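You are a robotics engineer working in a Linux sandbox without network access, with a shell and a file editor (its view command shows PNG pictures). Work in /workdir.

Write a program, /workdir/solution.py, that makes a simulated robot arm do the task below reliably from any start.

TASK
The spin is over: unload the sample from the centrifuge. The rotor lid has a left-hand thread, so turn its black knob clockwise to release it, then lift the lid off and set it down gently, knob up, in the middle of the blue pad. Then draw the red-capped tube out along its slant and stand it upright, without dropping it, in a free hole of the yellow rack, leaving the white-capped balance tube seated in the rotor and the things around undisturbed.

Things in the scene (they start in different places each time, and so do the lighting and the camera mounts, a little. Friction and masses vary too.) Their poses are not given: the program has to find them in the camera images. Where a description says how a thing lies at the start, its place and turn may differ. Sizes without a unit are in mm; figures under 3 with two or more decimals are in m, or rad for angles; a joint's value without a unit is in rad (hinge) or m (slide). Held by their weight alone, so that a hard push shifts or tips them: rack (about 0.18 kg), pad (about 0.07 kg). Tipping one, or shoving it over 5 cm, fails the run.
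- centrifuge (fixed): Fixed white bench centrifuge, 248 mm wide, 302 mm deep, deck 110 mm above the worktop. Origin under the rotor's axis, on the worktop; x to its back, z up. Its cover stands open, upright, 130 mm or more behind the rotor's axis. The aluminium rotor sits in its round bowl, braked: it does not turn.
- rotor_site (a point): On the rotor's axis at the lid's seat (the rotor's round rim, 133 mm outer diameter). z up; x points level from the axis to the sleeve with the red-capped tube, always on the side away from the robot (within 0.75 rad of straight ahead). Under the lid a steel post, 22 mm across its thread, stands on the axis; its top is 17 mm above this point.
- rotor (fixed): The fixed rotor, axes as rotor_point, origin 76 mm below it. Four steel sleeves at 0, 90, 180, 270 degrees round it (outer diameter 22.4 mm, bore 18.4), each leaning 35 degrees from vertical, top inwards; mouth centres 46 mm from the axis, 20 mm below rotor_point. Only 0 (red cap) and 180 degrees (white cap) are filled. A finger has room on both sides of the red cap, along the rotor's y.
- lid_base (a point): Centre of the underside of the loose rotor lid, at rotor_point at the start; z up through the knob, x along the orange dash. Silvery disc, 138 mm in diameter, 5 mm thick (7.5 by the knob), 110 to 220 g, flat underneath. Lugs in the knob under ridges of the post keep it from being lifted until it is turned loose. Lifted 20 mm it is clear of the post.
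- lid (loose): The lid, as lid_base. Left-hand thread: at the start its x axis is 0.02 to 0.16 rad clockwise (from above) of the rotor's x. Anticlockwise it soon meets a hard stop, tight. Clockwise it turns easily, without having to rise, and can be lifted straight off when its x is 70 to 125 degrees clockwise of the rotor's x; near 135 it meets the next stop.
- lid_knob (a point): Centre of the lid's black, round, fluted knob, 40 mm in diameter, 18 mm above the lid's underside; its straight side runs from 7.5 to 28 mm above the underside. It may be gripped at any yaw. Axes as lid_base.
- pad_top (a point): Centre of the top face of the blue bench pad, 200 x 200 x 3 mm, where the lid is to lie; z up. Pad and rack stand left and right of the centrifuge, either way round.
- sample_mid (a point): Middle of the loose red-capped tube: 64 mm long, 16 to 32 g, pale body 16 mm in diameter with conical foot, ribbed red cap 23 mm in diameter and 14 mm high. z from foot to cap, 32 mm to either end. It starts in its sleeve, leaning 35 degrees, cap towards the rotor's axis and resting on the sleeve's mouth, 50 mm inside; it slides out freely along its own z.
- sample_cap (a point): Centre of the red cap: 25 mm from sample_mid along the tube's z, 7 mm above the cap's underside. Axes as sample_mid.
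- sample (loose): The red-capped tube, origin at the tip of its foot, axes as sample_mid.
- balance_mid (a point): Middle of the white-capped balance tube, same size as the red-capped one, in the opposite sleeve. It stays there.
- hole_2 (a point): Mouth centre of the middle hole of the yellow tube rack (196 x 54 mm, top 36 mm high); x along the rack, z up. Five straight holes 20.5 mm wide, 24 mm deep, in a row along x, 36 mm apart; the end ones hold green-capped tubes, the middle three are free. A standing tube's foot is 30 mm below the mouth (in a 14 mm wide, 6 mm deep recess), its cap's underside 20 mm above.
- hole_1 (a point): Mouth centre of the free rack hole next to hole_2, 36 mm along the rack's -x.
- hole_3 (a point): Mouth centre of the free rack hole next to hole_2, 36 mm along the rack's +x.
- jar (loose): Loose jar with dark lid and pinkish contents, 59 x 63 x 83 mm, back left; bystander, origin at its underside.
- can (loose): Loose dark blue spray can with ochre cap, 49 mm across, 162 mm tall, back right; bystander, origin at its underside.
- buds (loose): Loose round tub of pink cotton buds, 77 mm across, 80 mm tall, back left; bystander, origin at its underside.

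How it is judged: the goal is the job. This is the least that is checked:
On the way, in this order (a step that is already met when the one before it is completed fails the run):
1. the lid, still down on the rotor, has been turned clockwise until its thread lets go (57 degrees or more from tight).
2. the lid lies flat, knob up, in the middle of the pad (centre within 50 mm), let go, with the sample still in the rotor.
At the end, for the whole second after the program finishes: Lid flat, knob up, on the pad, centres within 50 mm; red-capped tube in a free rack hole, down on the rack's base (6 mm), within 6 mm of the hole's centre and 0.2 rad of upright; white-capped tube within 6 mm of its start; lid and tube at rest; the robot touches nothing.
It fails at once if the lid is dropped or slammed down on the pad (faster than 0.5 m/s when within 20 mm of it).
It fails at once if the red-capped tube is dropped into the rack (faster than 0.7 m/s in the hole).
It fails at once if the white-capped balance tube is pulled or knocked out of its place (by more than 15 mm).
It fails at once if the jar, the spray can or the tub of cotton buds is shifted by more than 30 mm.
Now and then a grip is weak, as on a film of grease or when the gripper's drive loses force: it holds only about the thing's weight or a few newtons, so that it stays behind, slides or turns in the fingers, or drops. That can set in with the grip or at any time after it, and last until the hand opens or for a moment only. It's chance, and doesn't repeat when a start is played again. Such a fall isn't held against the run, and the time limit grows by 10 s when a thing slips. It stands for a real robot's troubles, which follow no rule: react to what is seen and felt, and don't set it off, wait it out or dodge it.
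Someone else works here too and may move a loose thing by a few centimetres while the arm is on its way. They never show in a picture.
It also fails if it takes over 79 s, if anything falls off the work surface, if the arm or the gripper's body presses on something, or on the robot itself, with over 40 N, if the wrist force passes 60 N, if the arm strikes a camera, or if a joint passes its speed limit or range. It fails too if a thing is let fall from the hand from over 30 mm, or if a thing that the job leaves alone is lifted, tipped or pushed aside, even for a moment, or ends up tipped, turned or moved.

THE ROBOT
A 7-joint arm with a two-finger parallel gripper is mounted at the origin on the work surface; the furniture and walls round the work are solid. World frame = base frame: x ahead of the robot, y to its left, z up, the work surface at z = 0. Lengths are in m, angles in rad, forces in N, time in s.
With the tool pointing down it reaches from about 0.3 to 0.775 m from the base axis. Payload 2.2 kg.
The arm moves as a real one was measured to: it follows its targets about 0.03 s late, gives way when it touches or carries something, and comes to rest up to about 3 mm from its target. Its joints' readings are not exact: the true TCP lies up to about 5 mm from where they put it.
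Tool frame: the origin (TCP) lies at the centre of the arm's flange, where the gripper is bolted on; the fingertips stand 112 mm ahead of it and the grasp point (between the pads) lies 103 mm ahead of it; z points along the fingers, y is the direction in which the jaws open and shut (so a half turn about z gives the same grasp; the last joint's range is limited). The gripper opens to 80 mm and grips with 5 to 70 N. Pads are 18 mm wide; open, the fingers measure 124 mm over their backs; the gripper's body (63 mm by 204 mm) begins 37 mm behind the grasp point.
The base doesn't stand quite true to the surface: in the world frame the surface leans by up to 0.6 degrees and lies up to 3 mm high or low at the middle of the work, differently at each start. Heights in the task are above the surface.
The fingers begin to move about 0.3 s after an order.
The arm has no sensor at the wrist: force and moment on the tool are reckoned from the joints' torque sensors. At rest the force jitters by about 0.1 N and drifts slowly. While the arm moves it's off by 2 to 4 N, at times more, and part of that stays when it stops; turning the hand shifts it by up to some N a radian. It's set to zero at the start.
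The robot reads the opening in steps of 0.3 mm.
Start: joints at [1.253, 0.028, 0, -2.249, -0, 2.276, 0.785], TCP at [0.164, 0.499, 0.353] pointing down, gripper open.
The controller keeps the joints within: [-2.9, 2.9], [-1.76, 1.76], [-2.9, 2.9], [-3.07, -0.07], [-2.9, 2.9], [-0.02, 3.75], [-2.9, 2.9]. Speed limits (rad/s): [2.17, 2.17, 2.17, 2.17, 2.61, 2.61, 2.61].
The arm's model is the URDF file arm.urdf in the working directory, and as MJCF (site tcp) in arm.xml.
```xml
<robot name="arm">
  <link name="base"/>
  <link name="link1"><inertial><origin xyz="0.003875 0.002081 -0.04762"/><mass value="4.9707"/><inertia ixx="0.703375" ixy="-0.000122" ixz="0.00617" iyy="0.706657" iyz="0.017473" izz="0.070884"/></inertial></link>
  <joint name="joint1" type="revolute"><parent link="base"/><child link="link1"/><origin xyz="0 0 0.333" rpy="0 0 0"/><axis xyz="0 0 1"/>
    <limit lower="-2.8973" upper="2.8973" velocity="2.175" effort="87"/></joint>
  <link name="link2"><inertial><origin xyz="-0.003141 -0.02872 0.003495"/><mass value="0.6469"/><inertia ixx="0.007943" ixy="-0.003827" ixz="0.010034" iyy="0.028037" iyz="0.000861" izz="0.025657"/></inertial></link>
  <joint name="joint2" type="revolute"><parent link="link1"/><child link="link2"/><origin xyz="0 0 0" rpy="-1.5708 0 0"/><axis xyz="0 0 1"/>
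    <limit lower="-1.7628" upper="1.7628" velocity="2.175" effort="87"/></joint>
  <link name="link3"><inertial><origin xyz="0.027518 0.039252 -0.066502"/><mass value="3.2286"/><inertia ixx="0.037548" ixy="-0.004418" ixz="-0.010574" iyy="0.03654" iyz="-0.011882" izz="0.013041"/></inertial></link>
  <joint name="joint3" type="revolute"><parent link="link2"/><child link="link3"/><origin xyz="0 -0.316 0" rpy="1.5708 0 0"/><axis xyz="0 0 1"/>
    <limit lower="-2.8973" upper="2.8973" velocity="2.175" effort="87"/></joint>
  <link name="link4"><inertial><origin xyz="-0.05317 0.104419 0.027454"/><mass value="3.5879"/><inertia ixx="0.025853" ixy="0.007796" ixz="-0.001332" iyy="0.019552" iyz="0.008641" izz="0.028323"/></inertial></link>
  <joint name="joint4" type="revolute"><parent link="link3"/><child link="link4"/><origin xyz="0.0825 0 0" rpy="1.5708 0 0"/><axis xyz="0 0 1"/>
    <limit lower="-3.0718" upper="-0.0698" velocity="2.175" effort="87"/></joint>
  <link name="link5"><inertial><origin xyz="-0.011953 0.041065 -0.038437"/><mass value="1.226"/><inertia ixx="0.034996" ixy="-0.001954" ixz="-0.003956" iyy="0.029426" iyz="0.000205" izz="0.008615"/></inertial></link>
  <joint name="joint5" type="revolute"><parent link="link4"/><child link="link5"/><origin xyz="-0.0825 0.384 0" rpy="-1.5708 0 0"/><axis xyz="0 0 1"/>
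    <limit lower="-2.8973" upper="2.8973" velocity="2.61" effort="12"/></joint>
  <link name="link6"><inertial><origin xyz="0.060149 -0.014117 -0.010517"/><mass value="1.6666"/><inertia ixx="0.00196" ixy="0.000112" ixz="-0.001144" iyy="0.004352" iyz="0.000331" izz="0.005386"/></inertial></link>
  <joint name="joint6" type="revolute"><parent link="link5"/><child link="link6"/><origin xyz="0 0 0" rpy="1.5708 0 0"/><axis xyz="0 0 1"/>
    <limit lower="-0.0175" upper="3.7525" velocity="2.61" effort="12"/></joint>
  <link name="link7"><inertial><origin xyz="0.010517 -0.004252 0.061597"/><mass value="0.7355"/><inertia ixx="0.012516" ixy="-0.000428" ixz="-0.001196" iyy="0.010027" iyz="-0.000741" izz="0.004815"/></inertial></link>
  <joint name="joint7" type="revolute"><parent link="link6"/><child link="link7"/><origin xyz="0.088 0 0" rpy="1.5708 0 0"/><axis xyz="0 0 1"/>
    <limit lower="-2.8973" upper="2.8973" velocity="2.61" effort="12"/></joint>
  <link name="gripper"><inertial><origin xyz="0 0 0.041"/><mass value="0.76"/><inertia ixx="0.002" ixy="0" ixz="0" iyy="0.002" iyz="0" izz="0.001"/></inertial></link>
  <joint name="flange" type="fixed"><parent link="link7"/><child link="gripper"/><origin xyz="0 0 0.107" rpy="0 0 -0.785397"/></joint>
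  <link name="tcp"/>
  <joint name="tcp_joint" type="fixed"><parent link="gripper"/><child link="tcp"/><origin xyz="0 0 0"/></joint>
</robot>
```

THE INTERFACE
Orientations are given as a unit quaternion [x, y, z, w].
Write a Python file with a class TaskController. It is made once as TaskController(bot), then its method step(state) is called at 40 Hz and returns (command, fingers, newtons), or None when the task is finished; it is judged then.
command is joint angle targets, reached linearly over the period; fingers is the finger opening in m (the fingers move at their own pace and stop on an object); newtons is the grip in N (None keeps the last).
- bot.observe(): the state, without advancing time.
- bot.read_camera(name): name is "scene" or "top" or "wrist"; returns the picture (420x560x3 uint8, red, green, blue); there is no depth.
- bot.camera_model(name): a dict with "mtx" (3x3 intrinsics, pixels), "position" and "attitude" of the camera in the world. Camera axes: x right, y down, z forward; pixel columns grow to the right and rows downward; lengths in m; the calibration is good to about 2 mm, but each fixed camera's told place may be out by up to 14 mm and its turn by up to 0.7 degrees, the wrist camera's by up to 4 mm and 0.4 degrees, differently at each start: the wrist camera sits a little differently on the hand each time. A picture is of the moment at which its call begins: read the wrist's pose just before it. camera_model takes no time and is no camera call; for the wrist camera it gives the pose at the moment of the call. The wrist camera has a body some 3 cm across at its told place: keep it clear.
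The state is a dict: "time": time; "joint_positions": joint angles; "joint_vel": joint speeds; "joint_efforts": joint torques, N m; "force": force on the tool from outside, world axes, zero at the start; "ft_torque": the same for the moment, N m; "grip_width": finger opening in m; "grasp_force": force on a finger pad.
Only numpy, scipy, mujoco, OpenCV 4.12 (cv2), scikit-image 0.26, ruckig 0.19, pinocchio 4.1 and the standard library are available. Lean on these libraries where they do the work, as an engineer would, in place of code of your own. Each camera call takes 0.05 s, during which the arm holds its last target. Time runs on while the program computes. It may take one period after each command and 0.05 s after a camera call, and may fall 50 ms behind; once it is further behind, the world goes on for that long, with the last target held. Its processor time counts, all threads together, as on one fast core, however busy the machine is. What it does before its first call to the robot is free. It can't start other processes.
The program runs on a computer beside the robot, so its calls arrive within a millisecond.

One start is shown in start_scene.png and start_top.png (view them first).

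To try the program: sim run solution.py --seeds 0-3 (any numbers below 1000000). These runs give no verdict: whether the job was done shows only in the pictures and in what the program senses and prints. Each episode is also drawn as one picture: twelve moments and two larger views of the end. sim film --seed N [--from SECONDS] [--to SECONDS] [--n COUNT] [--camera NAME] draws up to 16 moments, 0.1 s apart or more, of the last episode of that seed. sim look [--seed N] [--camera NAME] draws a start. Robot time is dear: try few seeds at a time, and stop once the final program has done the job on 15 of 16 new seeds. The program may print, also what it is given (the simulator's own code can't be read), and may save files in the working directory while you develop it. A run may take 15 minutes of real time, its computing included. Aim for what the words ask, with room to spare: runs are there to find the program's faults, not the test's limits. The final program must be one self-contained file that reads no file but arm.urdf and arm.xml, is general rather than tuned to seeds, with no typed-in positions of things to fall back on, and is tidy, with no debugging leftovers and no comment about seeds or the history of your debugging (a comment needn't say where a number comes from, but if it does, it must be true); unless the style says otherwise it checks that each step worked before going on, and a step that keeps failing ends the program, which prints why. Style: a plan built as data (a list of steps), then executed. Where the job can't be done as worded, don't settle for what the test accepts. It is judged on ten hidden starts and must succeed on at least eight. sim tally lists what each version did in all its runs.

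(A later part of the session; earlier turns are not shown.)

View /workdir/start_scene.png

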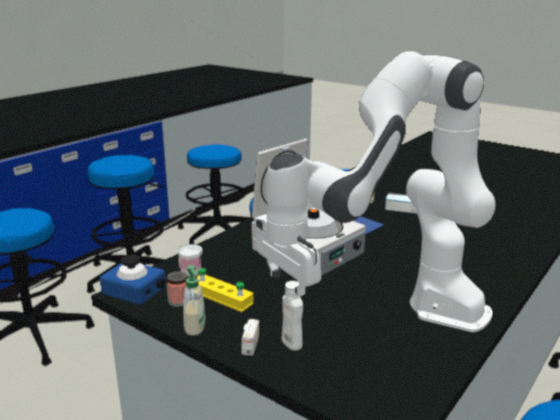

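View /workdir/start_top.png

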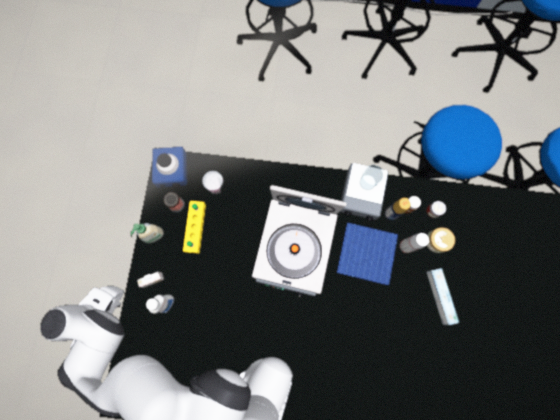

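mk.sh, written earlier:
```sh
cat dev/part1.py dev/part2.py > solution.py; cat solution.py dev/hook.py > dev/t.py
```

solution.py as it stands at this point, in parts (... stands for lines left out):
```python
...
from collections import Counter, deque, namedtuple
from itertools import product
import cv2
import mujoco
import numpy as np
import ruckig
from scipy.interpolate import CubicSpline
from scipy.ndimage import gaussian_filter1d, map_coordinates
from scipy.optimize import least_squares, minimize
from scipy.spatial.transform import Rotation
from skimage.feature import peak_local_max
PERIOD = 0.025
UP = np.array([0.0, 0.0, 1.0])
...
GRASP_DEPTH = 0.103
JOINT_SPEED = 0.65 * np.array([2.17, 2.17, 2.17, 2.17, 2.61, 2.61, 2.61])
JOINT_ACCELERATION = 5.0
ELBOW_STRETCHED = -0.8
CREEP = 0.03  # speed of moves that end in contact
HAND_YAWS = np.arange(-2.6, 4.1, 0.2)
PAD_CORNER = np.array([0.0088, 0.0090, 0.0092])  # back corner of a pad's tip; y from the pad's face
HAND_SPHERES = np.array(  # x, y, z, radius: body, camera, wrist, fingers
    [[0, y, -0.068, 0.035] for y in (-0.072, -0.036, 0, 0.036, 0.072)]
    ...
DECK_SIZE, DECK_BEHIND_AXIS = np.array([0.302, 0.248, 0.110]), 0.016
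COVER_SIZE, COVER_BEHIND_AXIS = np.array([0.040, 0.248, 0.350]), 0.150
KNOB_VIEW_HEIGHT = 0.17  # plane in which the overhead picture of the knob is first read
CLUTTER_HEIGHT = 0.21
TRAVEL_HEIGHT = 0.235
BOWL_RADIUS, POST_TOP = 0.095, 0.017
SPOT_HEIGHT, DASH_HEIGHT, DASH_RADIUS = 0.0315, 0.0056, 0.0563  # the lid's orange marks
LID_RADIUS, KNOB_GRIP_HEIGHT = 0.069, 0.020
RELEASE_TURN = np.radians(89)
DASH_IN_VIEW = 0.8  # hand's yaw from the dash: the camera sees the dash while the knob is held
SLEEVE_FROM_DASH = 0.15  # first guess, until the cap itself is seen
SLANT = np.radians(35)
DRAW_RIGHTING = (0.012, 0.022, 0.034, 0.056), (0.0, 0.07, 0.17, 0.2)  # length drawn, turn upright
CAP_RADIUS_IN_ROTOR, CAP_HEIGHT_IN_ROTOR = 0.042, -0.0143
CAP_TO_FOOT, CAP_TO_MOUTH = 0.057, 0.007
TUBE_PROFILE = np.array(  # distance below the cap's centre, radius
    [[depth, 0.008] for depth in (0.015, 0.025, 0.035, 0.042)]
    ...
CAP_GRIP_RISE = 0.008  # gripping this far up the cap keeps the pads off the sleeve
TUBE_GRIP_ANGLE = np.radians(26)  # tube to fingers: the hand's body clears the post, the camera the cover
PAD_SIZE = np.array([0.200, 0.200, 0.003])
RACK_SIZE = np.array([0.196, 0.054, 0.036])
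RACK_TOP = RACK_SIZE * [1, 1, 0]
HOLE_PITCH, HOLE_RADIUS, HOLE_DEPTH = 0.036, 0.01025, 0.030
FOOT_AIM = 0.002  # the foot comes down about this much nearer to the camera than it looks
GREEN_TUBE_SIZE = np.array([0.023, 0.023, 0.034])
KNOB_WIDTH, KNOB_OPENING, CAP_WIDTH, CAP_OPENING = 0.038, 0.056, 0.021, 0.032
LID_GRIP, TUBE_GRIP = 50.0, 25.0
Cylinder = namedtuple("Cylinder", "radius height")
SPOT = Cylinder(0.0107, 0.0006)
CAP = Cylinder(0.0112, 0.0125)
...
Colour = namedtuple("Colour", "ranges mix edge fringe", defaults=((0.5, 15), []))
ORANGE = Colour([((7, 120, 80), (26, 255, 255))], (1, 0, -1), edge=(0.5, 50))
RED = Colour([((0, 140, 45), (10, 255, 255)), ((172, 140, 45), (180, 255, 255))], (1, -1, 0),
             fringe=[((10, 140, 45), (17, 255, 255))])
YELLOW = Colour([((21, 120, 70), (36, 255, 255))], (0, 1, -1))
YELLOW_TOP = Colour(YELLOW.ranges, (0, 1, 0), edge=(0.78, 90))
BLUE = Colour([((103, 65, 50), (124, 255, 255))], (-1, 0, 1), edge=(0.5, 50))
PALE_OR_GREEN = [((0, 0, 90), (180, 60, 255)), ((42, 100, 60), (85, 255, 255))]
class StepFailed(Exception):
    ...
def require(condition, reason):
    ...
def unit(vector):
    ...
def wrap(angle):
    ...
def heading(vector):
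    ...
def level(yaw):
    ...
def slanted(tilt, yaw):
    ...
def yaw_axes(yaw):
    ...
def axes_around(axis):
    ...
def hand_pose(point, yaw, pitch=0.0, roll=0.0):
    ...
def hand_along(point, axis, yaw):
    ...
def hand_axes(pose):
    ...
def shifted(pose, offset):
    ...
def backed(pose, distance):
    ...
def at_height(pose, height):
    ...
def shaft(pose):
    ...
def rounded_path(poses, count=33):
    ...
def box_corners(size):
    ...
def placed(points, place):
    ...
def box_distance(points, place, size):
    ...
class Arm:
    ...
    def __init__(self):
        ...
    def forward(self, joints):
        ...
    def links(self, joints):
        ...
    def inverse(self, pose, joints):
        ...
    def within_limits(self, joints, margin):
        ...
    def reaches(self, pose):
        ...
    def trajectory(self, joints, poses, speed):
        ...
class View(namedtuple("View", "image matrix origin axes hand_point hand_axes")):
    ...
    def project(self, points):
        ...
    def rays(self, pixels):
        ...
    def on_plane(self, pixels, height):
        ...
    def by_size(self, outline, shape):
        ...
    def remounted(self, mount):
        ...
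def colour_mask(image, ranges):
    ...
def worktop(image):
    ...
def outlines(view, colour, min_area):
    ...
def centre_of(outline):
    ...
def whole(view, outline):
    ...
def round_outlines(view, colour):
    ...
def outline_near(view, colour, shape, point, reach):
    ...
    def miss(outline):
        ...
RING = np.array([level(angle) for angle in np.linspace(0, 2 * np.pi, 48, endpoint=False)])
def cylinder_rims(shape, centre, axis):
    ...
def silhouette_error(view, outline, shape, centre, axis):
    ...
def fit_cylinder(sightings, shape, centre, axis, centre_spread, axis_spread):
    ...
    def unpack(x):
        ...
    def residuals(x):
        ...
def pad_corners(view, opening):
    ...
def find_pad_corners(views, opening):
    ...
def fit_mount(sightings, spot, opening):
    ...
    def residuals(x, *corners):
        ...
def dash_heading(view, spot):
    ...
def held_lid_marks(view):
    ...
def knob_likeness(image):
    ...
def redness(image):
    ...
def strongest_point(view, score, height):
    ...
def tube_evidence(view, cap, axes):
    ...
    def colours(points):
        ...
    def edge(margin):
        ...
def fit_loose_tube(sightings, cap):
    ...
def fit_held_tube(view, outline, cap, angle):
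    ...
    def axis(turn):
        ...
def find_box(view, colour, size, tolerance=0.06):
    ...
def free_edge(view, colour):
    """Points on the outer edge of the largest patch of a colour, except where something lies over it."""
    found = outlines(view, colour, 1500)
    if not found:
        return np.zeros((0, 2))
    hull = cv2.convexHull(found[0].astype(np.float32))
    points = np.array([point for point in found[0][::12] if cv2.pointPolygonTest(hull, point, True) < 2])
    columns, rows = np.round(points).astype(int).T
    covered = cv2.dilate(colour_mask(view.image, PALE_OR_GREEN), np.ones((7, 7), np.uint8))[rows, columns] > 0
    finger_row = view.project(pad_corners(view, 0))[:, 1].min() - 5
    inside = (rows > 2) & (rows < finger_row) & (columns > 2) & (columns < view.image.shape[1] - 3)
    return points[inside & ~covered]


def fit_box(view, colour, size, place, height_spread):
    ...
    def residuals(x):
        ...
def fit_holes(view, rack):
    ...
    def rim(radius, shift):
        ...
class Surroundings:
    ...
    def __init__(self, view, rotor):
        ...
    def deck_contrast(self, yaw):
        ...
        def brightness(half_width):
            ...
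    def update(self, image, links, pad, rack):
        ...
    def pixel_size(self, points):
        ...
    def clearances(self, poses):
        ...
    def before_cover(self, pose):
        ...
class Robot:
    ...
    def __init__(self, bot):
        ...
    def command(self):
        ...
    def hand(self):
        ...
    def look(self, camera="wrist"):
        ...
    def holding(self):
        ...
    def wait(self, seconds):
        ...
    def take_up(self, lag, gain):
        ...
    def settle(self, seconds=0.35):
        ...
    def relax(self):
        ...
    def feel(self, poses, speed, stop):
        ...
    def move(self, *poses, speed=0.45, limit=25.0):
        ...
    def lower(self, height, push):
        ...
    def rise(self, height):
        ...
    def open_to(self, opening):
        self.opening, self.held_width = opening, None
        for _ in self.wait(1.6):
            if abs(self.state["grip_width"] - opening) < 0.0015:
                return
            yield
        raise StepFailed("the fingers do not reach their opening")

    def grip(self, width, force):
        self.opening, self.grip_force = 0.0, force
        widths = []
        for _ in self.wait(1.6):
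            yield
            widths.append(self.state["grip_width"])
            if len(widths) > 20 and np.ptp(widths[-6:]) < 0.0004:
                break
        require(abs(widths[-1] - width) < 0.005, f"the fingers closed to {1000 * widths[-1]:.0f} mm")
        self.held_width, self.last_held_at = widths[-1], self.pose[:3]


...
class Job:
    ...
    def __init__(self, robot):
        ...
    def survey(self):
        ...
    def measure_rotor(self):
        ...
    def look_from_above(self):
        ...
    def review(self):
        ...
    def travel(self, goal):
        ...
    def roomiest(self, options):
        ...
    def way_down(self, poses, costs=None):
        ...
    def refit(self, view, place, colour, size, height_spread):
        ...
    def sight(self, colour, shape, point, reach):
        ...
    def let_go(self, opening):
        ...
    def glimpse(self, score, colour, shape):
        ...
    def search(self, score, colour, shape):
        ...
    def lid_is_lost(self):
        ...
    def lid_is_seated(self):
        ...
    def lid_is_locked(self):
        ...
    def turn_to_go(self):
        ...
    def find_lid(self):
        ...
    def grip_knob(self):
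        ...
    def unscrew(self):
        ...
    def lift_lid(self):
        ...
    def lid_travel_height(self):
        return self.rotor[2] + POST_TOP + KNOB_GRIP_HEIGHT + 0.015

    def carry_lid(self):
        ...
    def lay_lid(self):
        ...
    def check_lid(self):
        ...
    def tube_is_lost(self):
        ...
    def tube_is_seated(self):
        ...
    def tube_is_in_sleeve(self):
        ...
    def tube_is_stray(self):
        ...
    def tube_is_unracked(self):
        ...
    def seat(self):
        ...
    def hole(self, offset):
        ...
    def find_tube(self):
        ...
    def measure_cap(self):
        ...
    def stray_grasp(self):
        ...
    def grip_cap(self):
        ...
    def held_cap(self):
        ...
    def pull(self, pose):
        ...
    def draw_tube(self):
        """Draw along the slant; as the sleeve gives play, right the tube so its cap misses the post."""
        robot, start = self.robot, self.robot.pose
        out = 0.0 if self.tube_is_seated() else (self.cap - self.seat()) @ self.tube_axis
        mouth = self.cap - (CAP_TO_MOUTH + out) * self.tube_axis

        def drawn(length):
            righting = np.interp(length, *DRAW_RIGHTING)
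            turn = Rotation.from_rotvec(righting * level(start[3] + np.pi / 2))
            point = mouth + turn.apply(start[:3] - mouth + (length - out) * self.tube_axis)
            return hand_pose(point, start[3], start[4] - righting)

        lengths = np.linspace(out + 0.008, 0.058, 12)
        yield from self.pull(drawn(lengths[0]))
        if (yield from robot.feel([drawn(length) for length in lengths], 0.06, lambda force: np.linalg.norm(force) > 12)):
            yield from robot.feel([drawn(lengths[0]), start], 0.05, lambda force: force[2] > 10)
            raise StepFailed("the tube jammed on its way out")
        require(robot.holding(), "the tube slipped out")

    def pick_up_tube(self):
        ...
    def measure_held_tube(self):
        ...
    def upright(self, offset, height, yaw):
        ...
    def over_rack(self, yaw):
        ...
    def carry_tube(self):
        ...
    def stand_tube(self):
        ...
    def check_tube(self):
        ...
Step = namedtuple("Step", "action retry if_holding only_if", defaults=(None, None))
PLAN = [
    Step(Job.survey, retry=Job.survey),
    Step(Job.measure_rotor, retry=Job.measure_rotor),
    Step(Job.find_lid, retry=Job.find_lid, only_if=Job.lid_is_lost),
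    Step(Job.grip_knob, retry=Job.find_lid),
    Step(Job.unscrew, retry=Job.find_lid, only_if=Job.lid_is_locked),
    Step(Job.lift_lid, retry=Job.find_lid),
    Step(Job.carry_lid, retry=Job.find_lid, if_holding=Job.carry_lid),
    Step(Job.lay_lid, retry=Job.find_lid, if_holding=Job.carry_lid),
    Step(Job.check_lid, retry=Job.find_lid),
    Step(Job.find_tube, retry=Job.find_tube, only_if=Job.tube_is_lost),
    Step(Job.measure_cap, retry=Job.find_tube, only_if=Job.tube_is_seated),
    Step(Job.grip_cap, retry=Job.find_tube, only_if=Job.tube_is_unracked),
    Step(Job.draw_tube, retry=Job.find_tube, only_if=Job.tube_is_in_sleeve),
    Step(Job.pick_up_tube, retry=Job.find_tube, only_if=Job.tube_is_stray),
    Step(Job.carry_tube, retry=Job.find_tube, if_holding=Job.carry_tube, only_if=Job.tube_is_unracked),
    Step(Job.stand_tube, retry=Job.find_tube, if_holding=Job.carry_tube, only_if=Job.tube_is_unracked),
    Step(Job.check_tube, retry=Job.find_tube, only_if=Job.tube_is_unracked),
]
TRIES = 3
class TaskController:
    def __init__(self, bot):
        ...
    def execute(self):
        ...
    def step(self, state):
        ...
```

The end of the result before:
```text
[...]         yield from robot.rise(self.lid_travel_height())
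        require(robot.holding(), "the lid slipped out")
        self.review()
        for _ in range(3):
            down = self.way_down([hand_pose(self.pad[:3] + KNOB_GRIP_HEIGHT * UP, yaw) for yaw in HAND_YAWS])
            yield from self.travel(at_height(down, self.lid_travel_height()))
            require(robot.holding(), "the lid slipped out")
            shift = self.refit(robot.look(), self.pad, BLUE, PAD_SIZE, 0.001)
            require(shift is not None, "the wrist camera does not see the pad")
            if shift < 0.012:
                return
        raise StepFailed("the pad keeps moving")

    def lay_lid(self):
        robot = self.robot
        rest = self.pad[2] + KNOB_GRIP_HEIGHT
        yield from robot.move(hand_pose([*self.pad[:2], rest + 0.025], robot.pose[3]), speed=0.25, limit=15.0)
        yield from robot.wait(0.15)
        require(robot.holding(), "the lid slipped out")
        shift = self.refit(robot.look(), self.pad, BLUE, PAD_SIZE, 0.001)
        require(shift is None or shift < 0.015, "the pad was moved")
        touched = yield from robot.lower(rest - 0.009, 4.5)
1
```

```bash
cd /workdir; python3 - <<'E'
def rep(a,b):
    global s
    assert a in s,a
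    s=s.replace(a,b)
s=open('dev/part1.py').read()
rep("    points = np.array([point for point in found[0][::12] if cv2.pointPolygonTest(hull, point, True) < 2])\n","    points = found[0][::12]\n    points = points[[cv2.pointPolygonTest(hull, point, True) < 2 for point in points]]\n")
open('dev/part1.py','w').write(s)
s=open('dev/part2.py').read()
rep("self.wait(1.6)","self.wait(2.5)")
rep("if len(widths) > 20 and np.ptp","if widths[-1] < widths[0] - 0.002 and np.ptp")
rep("KNOB_GRIP_HEIGHT + 0.015","KNOB_GRIP_HEIGHT + 0.02")
rep('''        if (yield from robot.feel([drawn(length) for length in lengths], 0.06, lambda force: np.linalg.norm(force) > 12)):''','''        way_out = [drawn(length) for length in lengths]
        if (yield from robot.feel(way_out, 0.06, lambda force: np.linalg.norm(force) > 12)):''')
open('dev/part2.py','w').write(s)
E
sh dev/mk.sh; sim run solution.py --seeds 200-205
```

```text
seed 200: ran (38.33 s, 0.11 s of it while the program computed)
  peaks (forces smoothed over 0.04 s; joint_speed as a share of its limit): {'wrist_N': 3.98, 'joint_speed': 0.65}
  printed:
    Done: the lid lies on the pad and the sample stands in the rack.
seed 201: ran (39.35 s, 0.1 s of it while the program computed)
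  peaks (forces smoothed over 0.04 s; joint_speed as a share of its limit): {'wrist_N': 4.18, 'joint_speed': 0.65}
  printed:
    Done: the lid lies on the pad and the sample stands in the rack.
seed 202: ran (38.13 s, 0.07 s of it while the program computed)
  peaks (forces smoothed over 0.04 s; joint_speed as a share of its limit): {'wrist_N': 6.31, 'joint_speed': 0.65}
  printed:
    Done: the lid lies on the pad and the sample stands in the rack.
seed 203: ran (39.05 s, 0.1 s of it while the program computed)
  peaks (forces smoothed over 0.04 s; joint_speed as a share of its limit): {'wrist_N': 8.0, 'joint_speed': 0.65}; upsets: ['pad was moved 23 mm at 12.0 s']
  printed:
    Done: the lid lies on the pad and the sample stands in the rack.
seed 204: ran (38.9 s, 0.12 s of it while the program computed)
  peaks (forces smoothed over 0.04 s; joint_speed as a share of its limit): {'wrist_N': 6.31, 'joint_speed': 0.65}
  printed:
    Done: the lid lies on the pad and the sample stands in the rack.
seed 205: ran (38.89 s, 0.09 s of it while the program computed)
  peaks (forces smoothed over 0.04 s; joint_speed as a share of its limit): {'wrist_N': 4.24, 'joint_speed': 0.65}; upsets: ['pad was moved 21 mm at 11.9 s']
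  printed:
    Done: the lid lies on the pad and the sample stands in the rack.
seed 200 drawn, picture: /workdir/pics/film_29_200.png
seed 201 drawn, picture: /workdir/pics/film_29_201.png
seed 202 drawn, picture: /workdir/pics/film_29_202.png
seed 203 drawn, picture: /workdir/pics/film_29_203.png
seed 204 drawn, picture: /workdir/pics/film_29_204.png
seed 205 drawn, picture: /workdir/pics/film_29_205.png
6 run
```

```bash
cd /workdir; sim run solution.py --seeds 206-210; cat > dev/ends.py <<'E'
import cv2,sys,glob,os,numpy as np
I=[]
for s in range(int(sys.argv[1]),int(sys.argv[2])+1):
    im=cv2.imread(max(glob.glob(f'pics/film_*_{s}.png'),key=os.path.getmtime))[675:];im=np.hstack([im[40:400,130:500],im[90:450,720:1130]]);cv2.putText(im,str(s),(5,25),0,.8,(255,0,255),2);I.append(im)
while len(I)%3:I.append(I[0]*0)
cv2.imwrite('m.png',np.vstack([np.hstack(I[i:i+3]) for i in range(0,len(I),3)]))
E
python3 dev/ends.py 200 210
```

View /workdir/m.png

```text
seed 206: ran (39.33 s, 0.1 s of it while the program computed)
  peaks (forces smoothed over 0.04 s; joint_speed as a share of its limit): {'wrist_N': 6.23, 'joint_speed': 0.65}; upsets: ['pad was moved 22 mm at 12.0 s']
  printed:
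    Done: the lid lies on the pad and the sample stands in the rack.
seed 207: ran (38.33 s, 0.08 s of it while the program computed)
  peaks (forces smoothed over 0.04 s; joint_speed as a share of its limit): {'wrist_N': 7.58, 'joint_speed': 0.65}; upsets: ['pad was moved 16 mm at 1.3 s']
  printed:
    Done: the lid lies on the pad and the sample stands in the rack.
seed 208: ran (47.58 s, 0.06 s of it while the program computed)
  peaks (forces smoothed over 0.04 s; joint_speed as a share of its limit): {'wrist_N': 4.23, 'joint_speed': 0.65}
  printed:
    9.5 s: unscrew failed: the lid did not turn with the hand
    Done: the lid lies on the pad and the sample stands in the rack.
seed 209: ran (39.08 s, 0.06 s of it while the program computed)
  peaks (forces smoothed over 0.04 s; joint_speed as a share of its limit): {'wrist_N': 3.64, 'joint_speed': 0.65}
  printed:
    Done: the lid lies on the pad and the sample stands in the rack.
seed 210: ran (43.0 s, 0.07 s of it while the program computed)
  peaks (forces smoothed over 0.04 s; joint_speed as a share of its limit): {'wrist_N': 5.78, 'joint_speed': 0.65}; upsets: ['pad was moved 23 mm at 12.1 s']
  printed:
    Done: the lid lies on the pad and the sample stands in the rack.
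seed 206 drawn, picture: /workdir/pics/film_34_206.png
seed 207 drawn, picture: /workdir/pics/film_34_207.png
seed 208 drawn, picture: /workdir/pics/film_34_208.png
seed 209 drawn, picture: /workdir/pics/film_34_209.png
seed 210 drawn, picture: /workdir/pics/film_34_210.png
5 run
```

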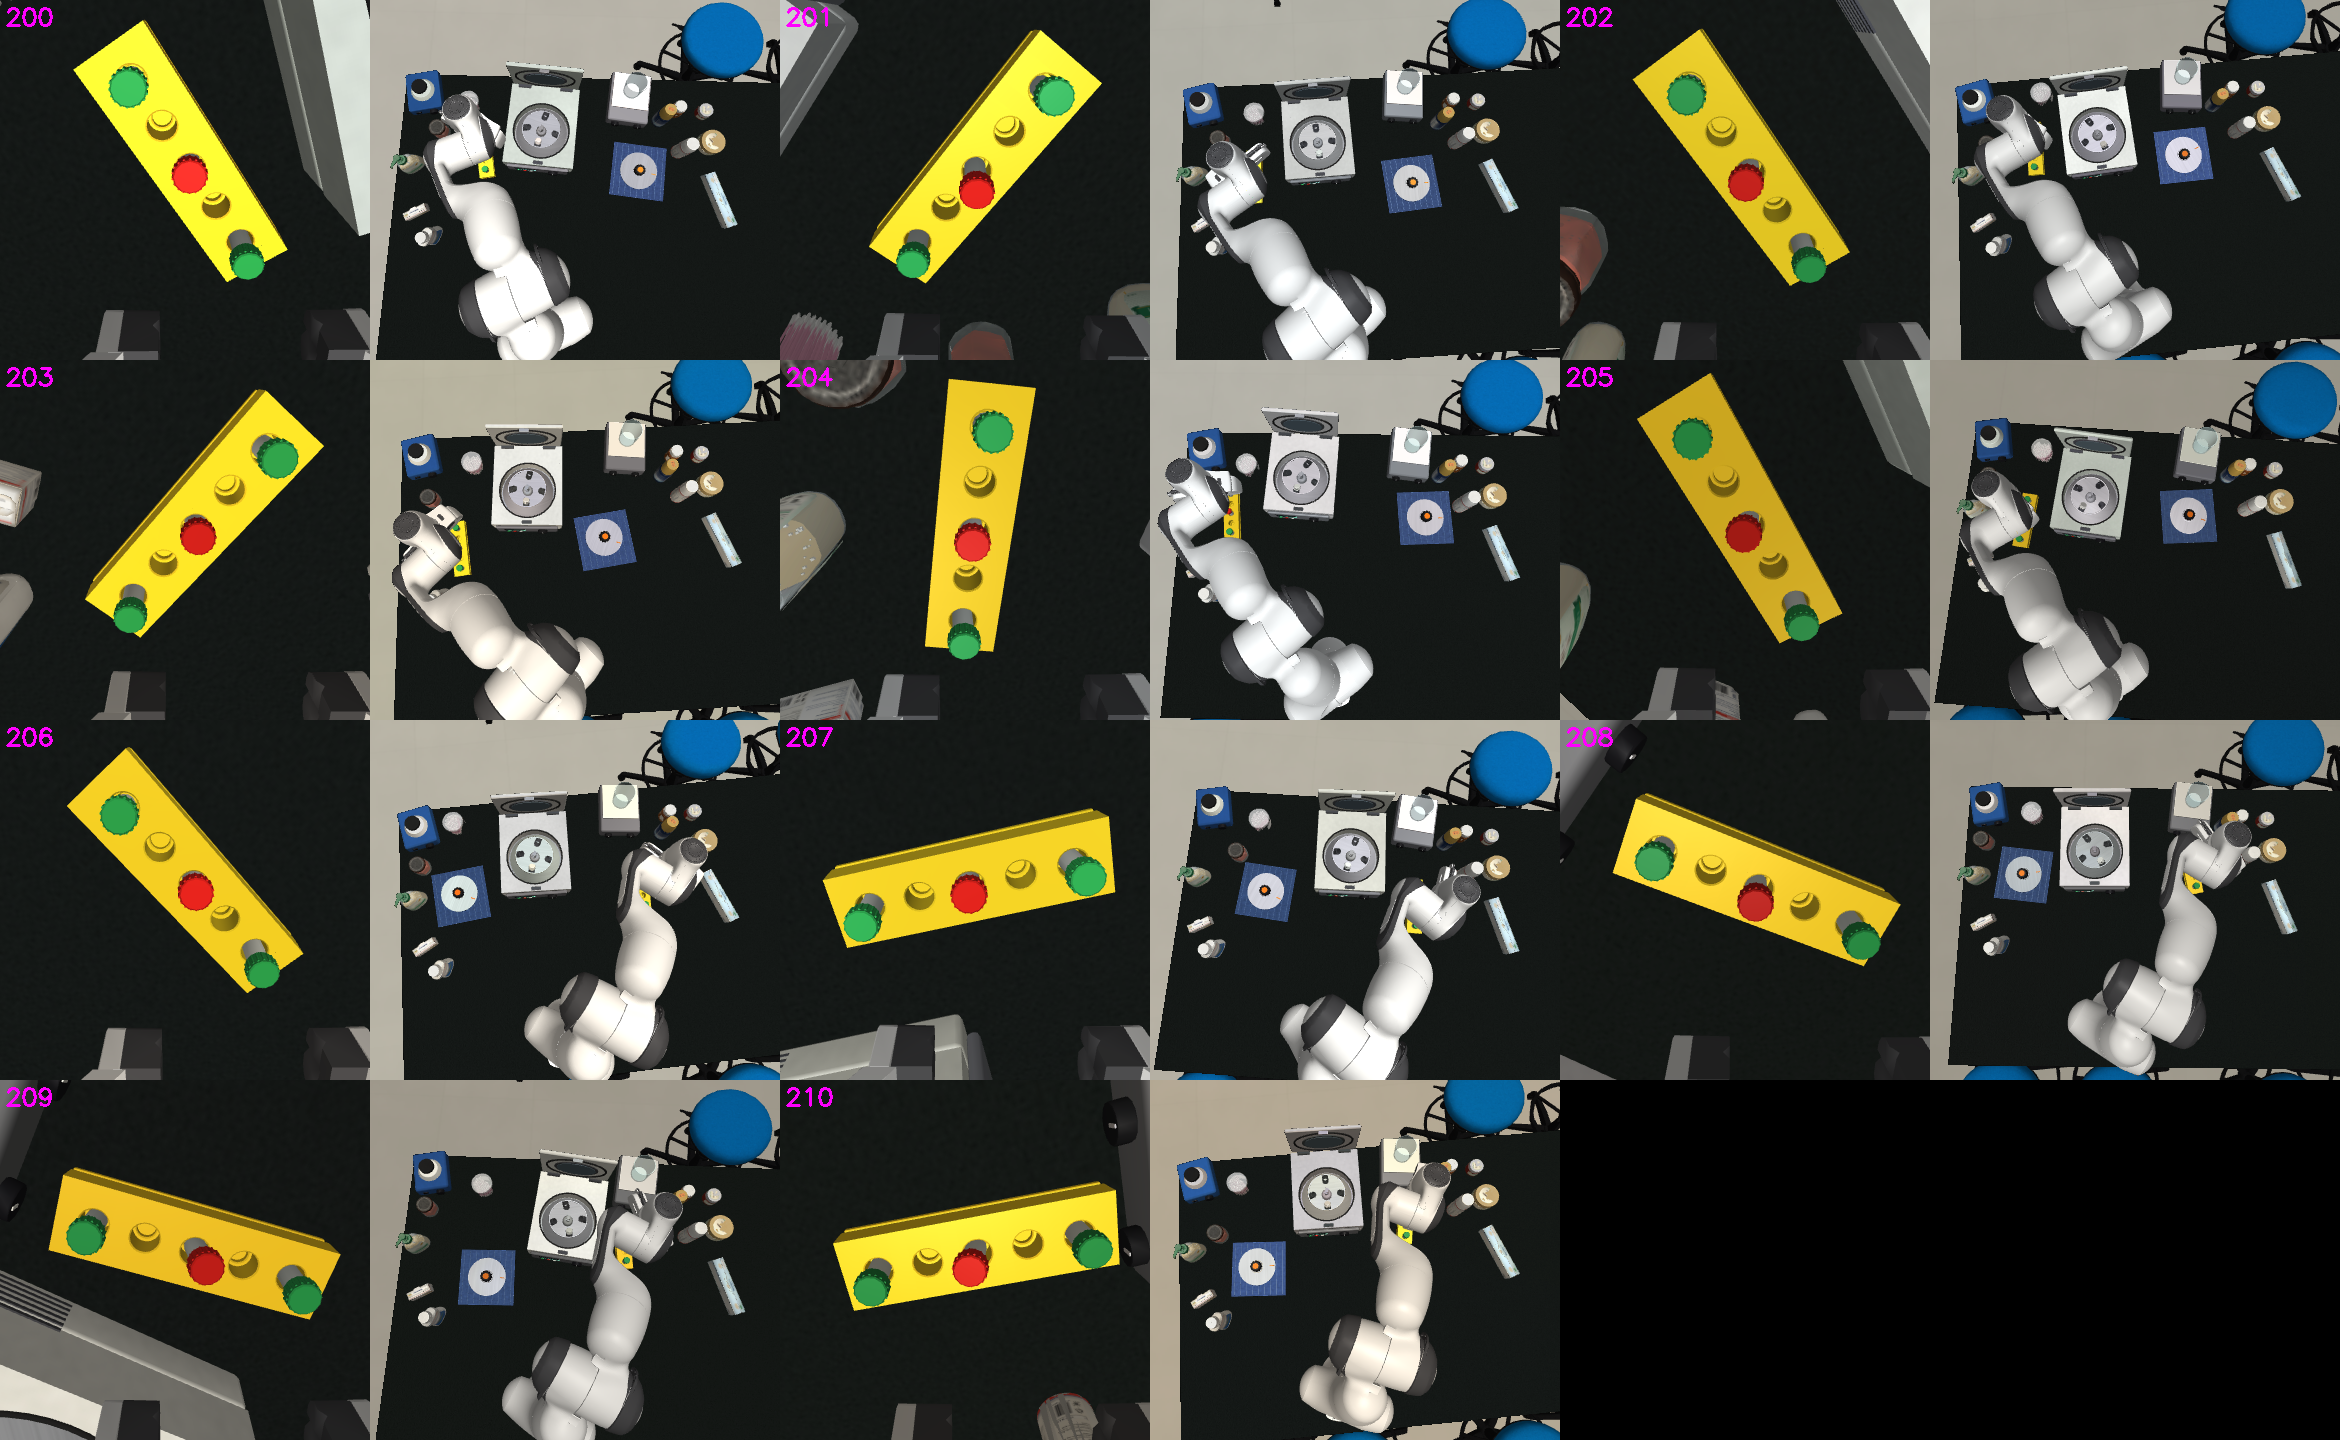

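```bash
cd /workdir; sim run solution.py --seeds 211-215; python3 dev/ends.py 211 215; sim tally | tail -8; sed -n 1,85p solution.py; python3 - <<'E'
import re
s=open('solution.py').read()
print([n for n in set(re.findall(r'\b[A-Z][A-Z_]{2,}\b',s))|set(re.findall(r'def (\w+)',s)) if len(re.findall(r'\b'+n+r'\b',s))<2])
E
```

View /workdir/m.png

```text
seed 211: ran (44.18 s, 0.06 s of it while the program computed)
  peaks (forces smoothed over 0.04 s; joint_speed as a share of its limit): {'wrist_N': 3.35, 'joint_speed': 0.65}; upsets: ['pad was moved 22 mm at 12.0 s']
  printed:
    Done: the lid lies on the pad and the sample stands in the rack.
seed 212: ran (49.87 s, 0.07 s of it while the program computed)
  peaks (forces smoothed over 0.04 s; joint_speed as a share of its limit): {'wrist_N': 5.85, 'joint_speed': 0.65}
  printed:
    9.6 s: unscrew failed: the lid did not turn with the hand
    Done: the lid lies on the pad and the sample stands in the rack.
seed 213: ran (38.48 s, 0.06 s of it while the program computed)
  peaks (forces smoothed over 0.04 s; joint_speed as a share of its limit): {'wrist_N': 3.8, 'joint_speed': 0.65}
  printed:
    Done: the lid lies on the pad and the sample stands in the rack.
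seed 214: ran (39.55 s, 0.05 s of it while the program computed)
  peaks (forces smoothed over 0.04 s; joint_speed as a share of its limit): {'wrist_N': 3.49, 'joint_speed': 0.65}; upsets: ['pad was moved 24 mm at 11.8 s']
  printed:
    Done: the lid lies on the pad and the sample stands in the rack.
seed 215: ran (38.33 s, 0.13 s of it while the program computed)
  peaks (forces smoothed over 0.04 s; joint_speed as a share of its limit): {'wrist_N': 8.31, 'joint_speed': 0.65}; upsets: ['pad was moved 25 mm at 1.5 s']
  printed:
    Done: the lid lies on the pad and the sample stands in the rack.
seed 211 drawn, picture: /workdir/pics/film_39_211.png
seed 212 drawn, picture: /workdir/pics/film_39_212.png
seed 213 drawn, picture: /workdir/pics/film_39_213.png
seed 214 drawn, picture: /workdir/pics/film_39_214.png
seed 215 drawn, picture: /workdir/pics/film_39_215.png
5 run
version 6, dev/t.py: 3 runs, on seeds 0-2; peak wrist force 8 N, highest fall 0 mm, largest shift of a thing to be left alone 0 mm
version 7, dev/t.py: 4 runs, on seeds 1-2,6,13; peak wrist force 9 N, highest fall 0 mm, largest shift of a thing to be left alone 0 mm
version 8, dev/t.py: 2 runs, on seeds 4,15; peak wrist force 6 N, highest fall 0 mm, largest shift of a thing to be left alone 0 mm
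version 9, dev/t2.py: 1 runs, on seeds 15; peak wrist force 3 N, highest fall 0 mm, largest shift of a thing to be left alone 0 mm
version 10, dev/t2.py: 1 runs, on seeds 5; peak wrist force 4 N, highest fall 116 mm, largest shift of a thing to be left alone 0 mm
version 11, dev/t3.py: 1 runs, on seeds 8; peak wrist force 7 N, highest fall 111 mm, largest shift of a thing to be left alone 0 mm
version 12, dev/t.py: 6 runs, on seeds 100-105; peak wrist force 10 N, highest fall 6 mm, largest shift of a thing to be left alone 0 mm
version 13, solution.py as it stands: 16 runs, on seeds 200-215; peak wrist force 8 N, highest fall 0 mm, largest shift of a thing to be left alone 0 mm
"""Unload a centrifuge: unscrew the rotor lid, lay it on the pad, stand the sample in the rack.

The job is the list PLAN at the end of this file. Each step is a generator that yields once per
control period and raises StepFailed when its check fails; the plan names the step to go back to.
Hand poses are 6-vectors: the grasp point, then yaw, pitch and roll (all zero: fingers down, wrist
camera on the side facing away from the robot; pitch raises the camera's side).
"""
from collections import Counter, deque, namedtuple
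from itertools import product

import cv2
import mujoco
import numpy as np
import ruckig
from scipy.interpolate import CubicSpline
from scipy.ndimage import gaussian_filter1d, map_coordinates
from scipy.optimize import least_squares, minimize
from scipy.spatial.transform import Rotation
from skimage.feature import peak_local_max

PERIOD = 0.025
UP = np.array([0.0, 0.0, 1.0])

# Robot. Points on the hand are in tool axes, from the grasp point.
GRASP_DEPTH = 0.103
JOINT_SPEED = 0.65 * np.array([2.17, 2.17, 2.17, 2.17, 2.61, 2.61, 2.61])
JOINT_ACCELERATION = 5.0
ELBOW_STRETCHED = -0.8
CREEP = 0.03  # speed of moves that end in contact
HAND_YAWS = np.arange(-2.6, 4.1, 0.2)
PAD_CORNER = np.array([0.0088, 0.0090, 0.0092])  # back corner of a pad's tip; y from the pad's face
HAND_SPHERES = np.array(  # x, y, z, radius: body, camera, wrist, fingers
    [[0, y, -0.068, 0.035] for y in (-0.072, -0.036, 0, 0.036, 0.072)]
    + [[0.08, -0.016, -0.083, 0.027], [0.05, 0, -0.13, 0.04]]
    + [[0, 0, z, 0.055] for z in (-0.14, -0.19, -0.24, -0.28)]
    + [[0, y, -0.02, 0.015] for y in (-0.035, 0.035)])

# Things.
DECK_SIZE, DECK_BEHIND_AXIS = np.array([0.302, 0.248, 0.110]), 0.016
COVER_SIZE, COVER_BEHIND_AXIS = np.array([0.040, 0.248, 0.350]), 0.150
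KNOB_VIEW_HEIGHT = 0.17  # plane in which the overhead picture of the knob is first read
CLUTTER_HEIGHT = 0.21
TRAVEL_HEIGHT = 0.235
BOWL_RADIUS, POST_TOP = 0.095, 0.017
SPOT_HEIGHT, DASH_HEIGHT, DASH_RADIUS = 0.0315, 0.0056, 0.0563  # the lid's orange marks
LID_RADIUS, KNOB_GRIP_HEIGHT = 0.069, 0.020
RELEASE_TURN = np.radians(89)
DASH_IN_VIEW = 0.8  # hand's yaw from the dash: the camera sees the dash while the knob is held
SLEEVE_FROM_DASH = 0.15  # first guess, until the cap itself is seen
SLANT = np.radians(35)
DRAW_RIGHTING = (0.012, 0.022, 0.034, 0.056), (0.0, 0.07, 0.17, 0.2)  # length drawn, turn upright
CAP_RADIUS_IN_ROTOR, CAP_HEIGHT_IN_ROTOR = 0.042, -0.0143
CAP_TO_FOOT, CAP_TO_MOUTH = 0.057, 0.007
TUBE_PROFILE = np.array(  # distance below the cap's centre, radius
    [[depth, 0.008] for depth in (0.015, 0.025, 0.035, 0.042)]
    + list(np.linspace([0.0463, 0.007], [0.0543, 0.003], 5)))
CAP_GRIP_RISE = 0.008  # gripping this far up the cap keeps the pads off the sleeve
TUBE_GRIP_ANGLE = np.radians(26)  # tube to fingers: the hand's body clears the post, the camera the cover
PAD_SIZE = np.array([0.200, 0.200, 0.003])
RACK_SIZE = np.array([0.196, 0.054, 0.036])
RACK_TOP = RACK_SIZE * [1, 1, 0]
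HOLE_PITCH, HOLE_RADIUS, HOLE_DEPTH = 0.036, 0.01025, 0.030
FOOT_AIM = 0.002  # the foot comes down about this much nearer to the camera than it looks
GREEN_TUBE_SIZE = np.array([0.023, 0.023, 0.034])
KNOB_WIDTH, KNOB_OPENING, CAP_WIDTH, CAP_OPENING = 0.038, 0.056, 0.021, 0.032
LID_GRIP, TUBE_GRIP = 50.0, 25.0

Cylinder = namedtuple("Cylinder", "radius height")
SPOT = Cylinder(0.0107, 0.0006)
CAP = Cylinder(0.0112, 0.0125)

# ranges: OpenCV HSV. A patch's edge lies where a `mix` of red, green and blue falls to a share of a
# percentile of its values inside (`edge`). `fringe` ranges count only as part of such a patch: the
# cap's shaded side looks brown in the rack's yellow glow.
Colour = namedtuple("Colour", "ranges mix edge fringe", defaults=((0.5, 15), []))
ORANGE = Colour([((7, 120, 80), (26, 255, 255))], (1, 0, -1), edge=(0.5, 50))
RED = Colour([((0, 140, 45), (10, 255, 255)), ((172, 140, 45), (180, 255, 255))], (1, -1, 0),
             fringe=[((10, 140, 45), (17, 255, 255))])
YELLOW = Colour([((21, 120, 70), (36, 255, 255))], (0, 1, -1))
YELLOW_TOP = Colour(YELLOW.ranges, (0, 1, 0), edge=(0.78, 90))
BLUE = Colour([((103, 65, 50), (124, 255, 255))], (-1, 0, 1), edge=(0.5, 50))
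PALE_OR_GREEN = [((0, 0, 90), (180, 60, 255)), ((42, 100, 60), (85, 255, 255))]


class StepFailed(Exception):
['BORDER_REPLICATE', 'MORPH_CLOSE', 'ZYX', 'INTER_LINEAR', 'TM_CCORR', 'CHAIN_APPROX_NONE', 'RETR_EXTERNAL', 'HSV']
```

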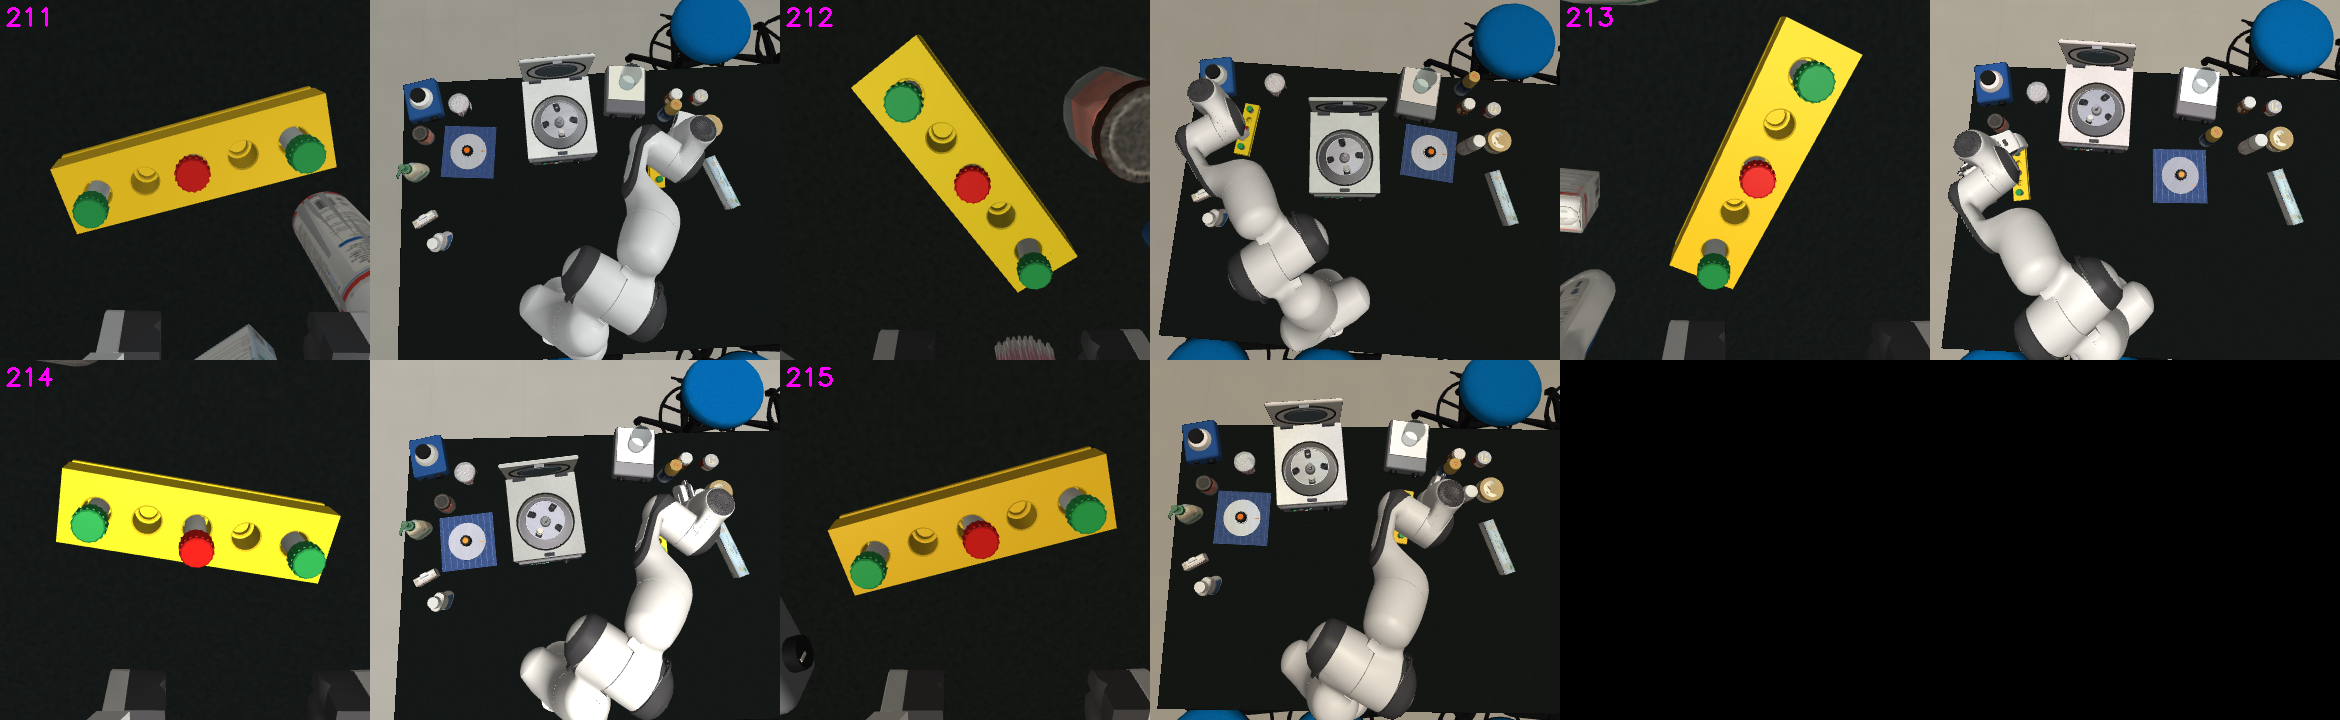

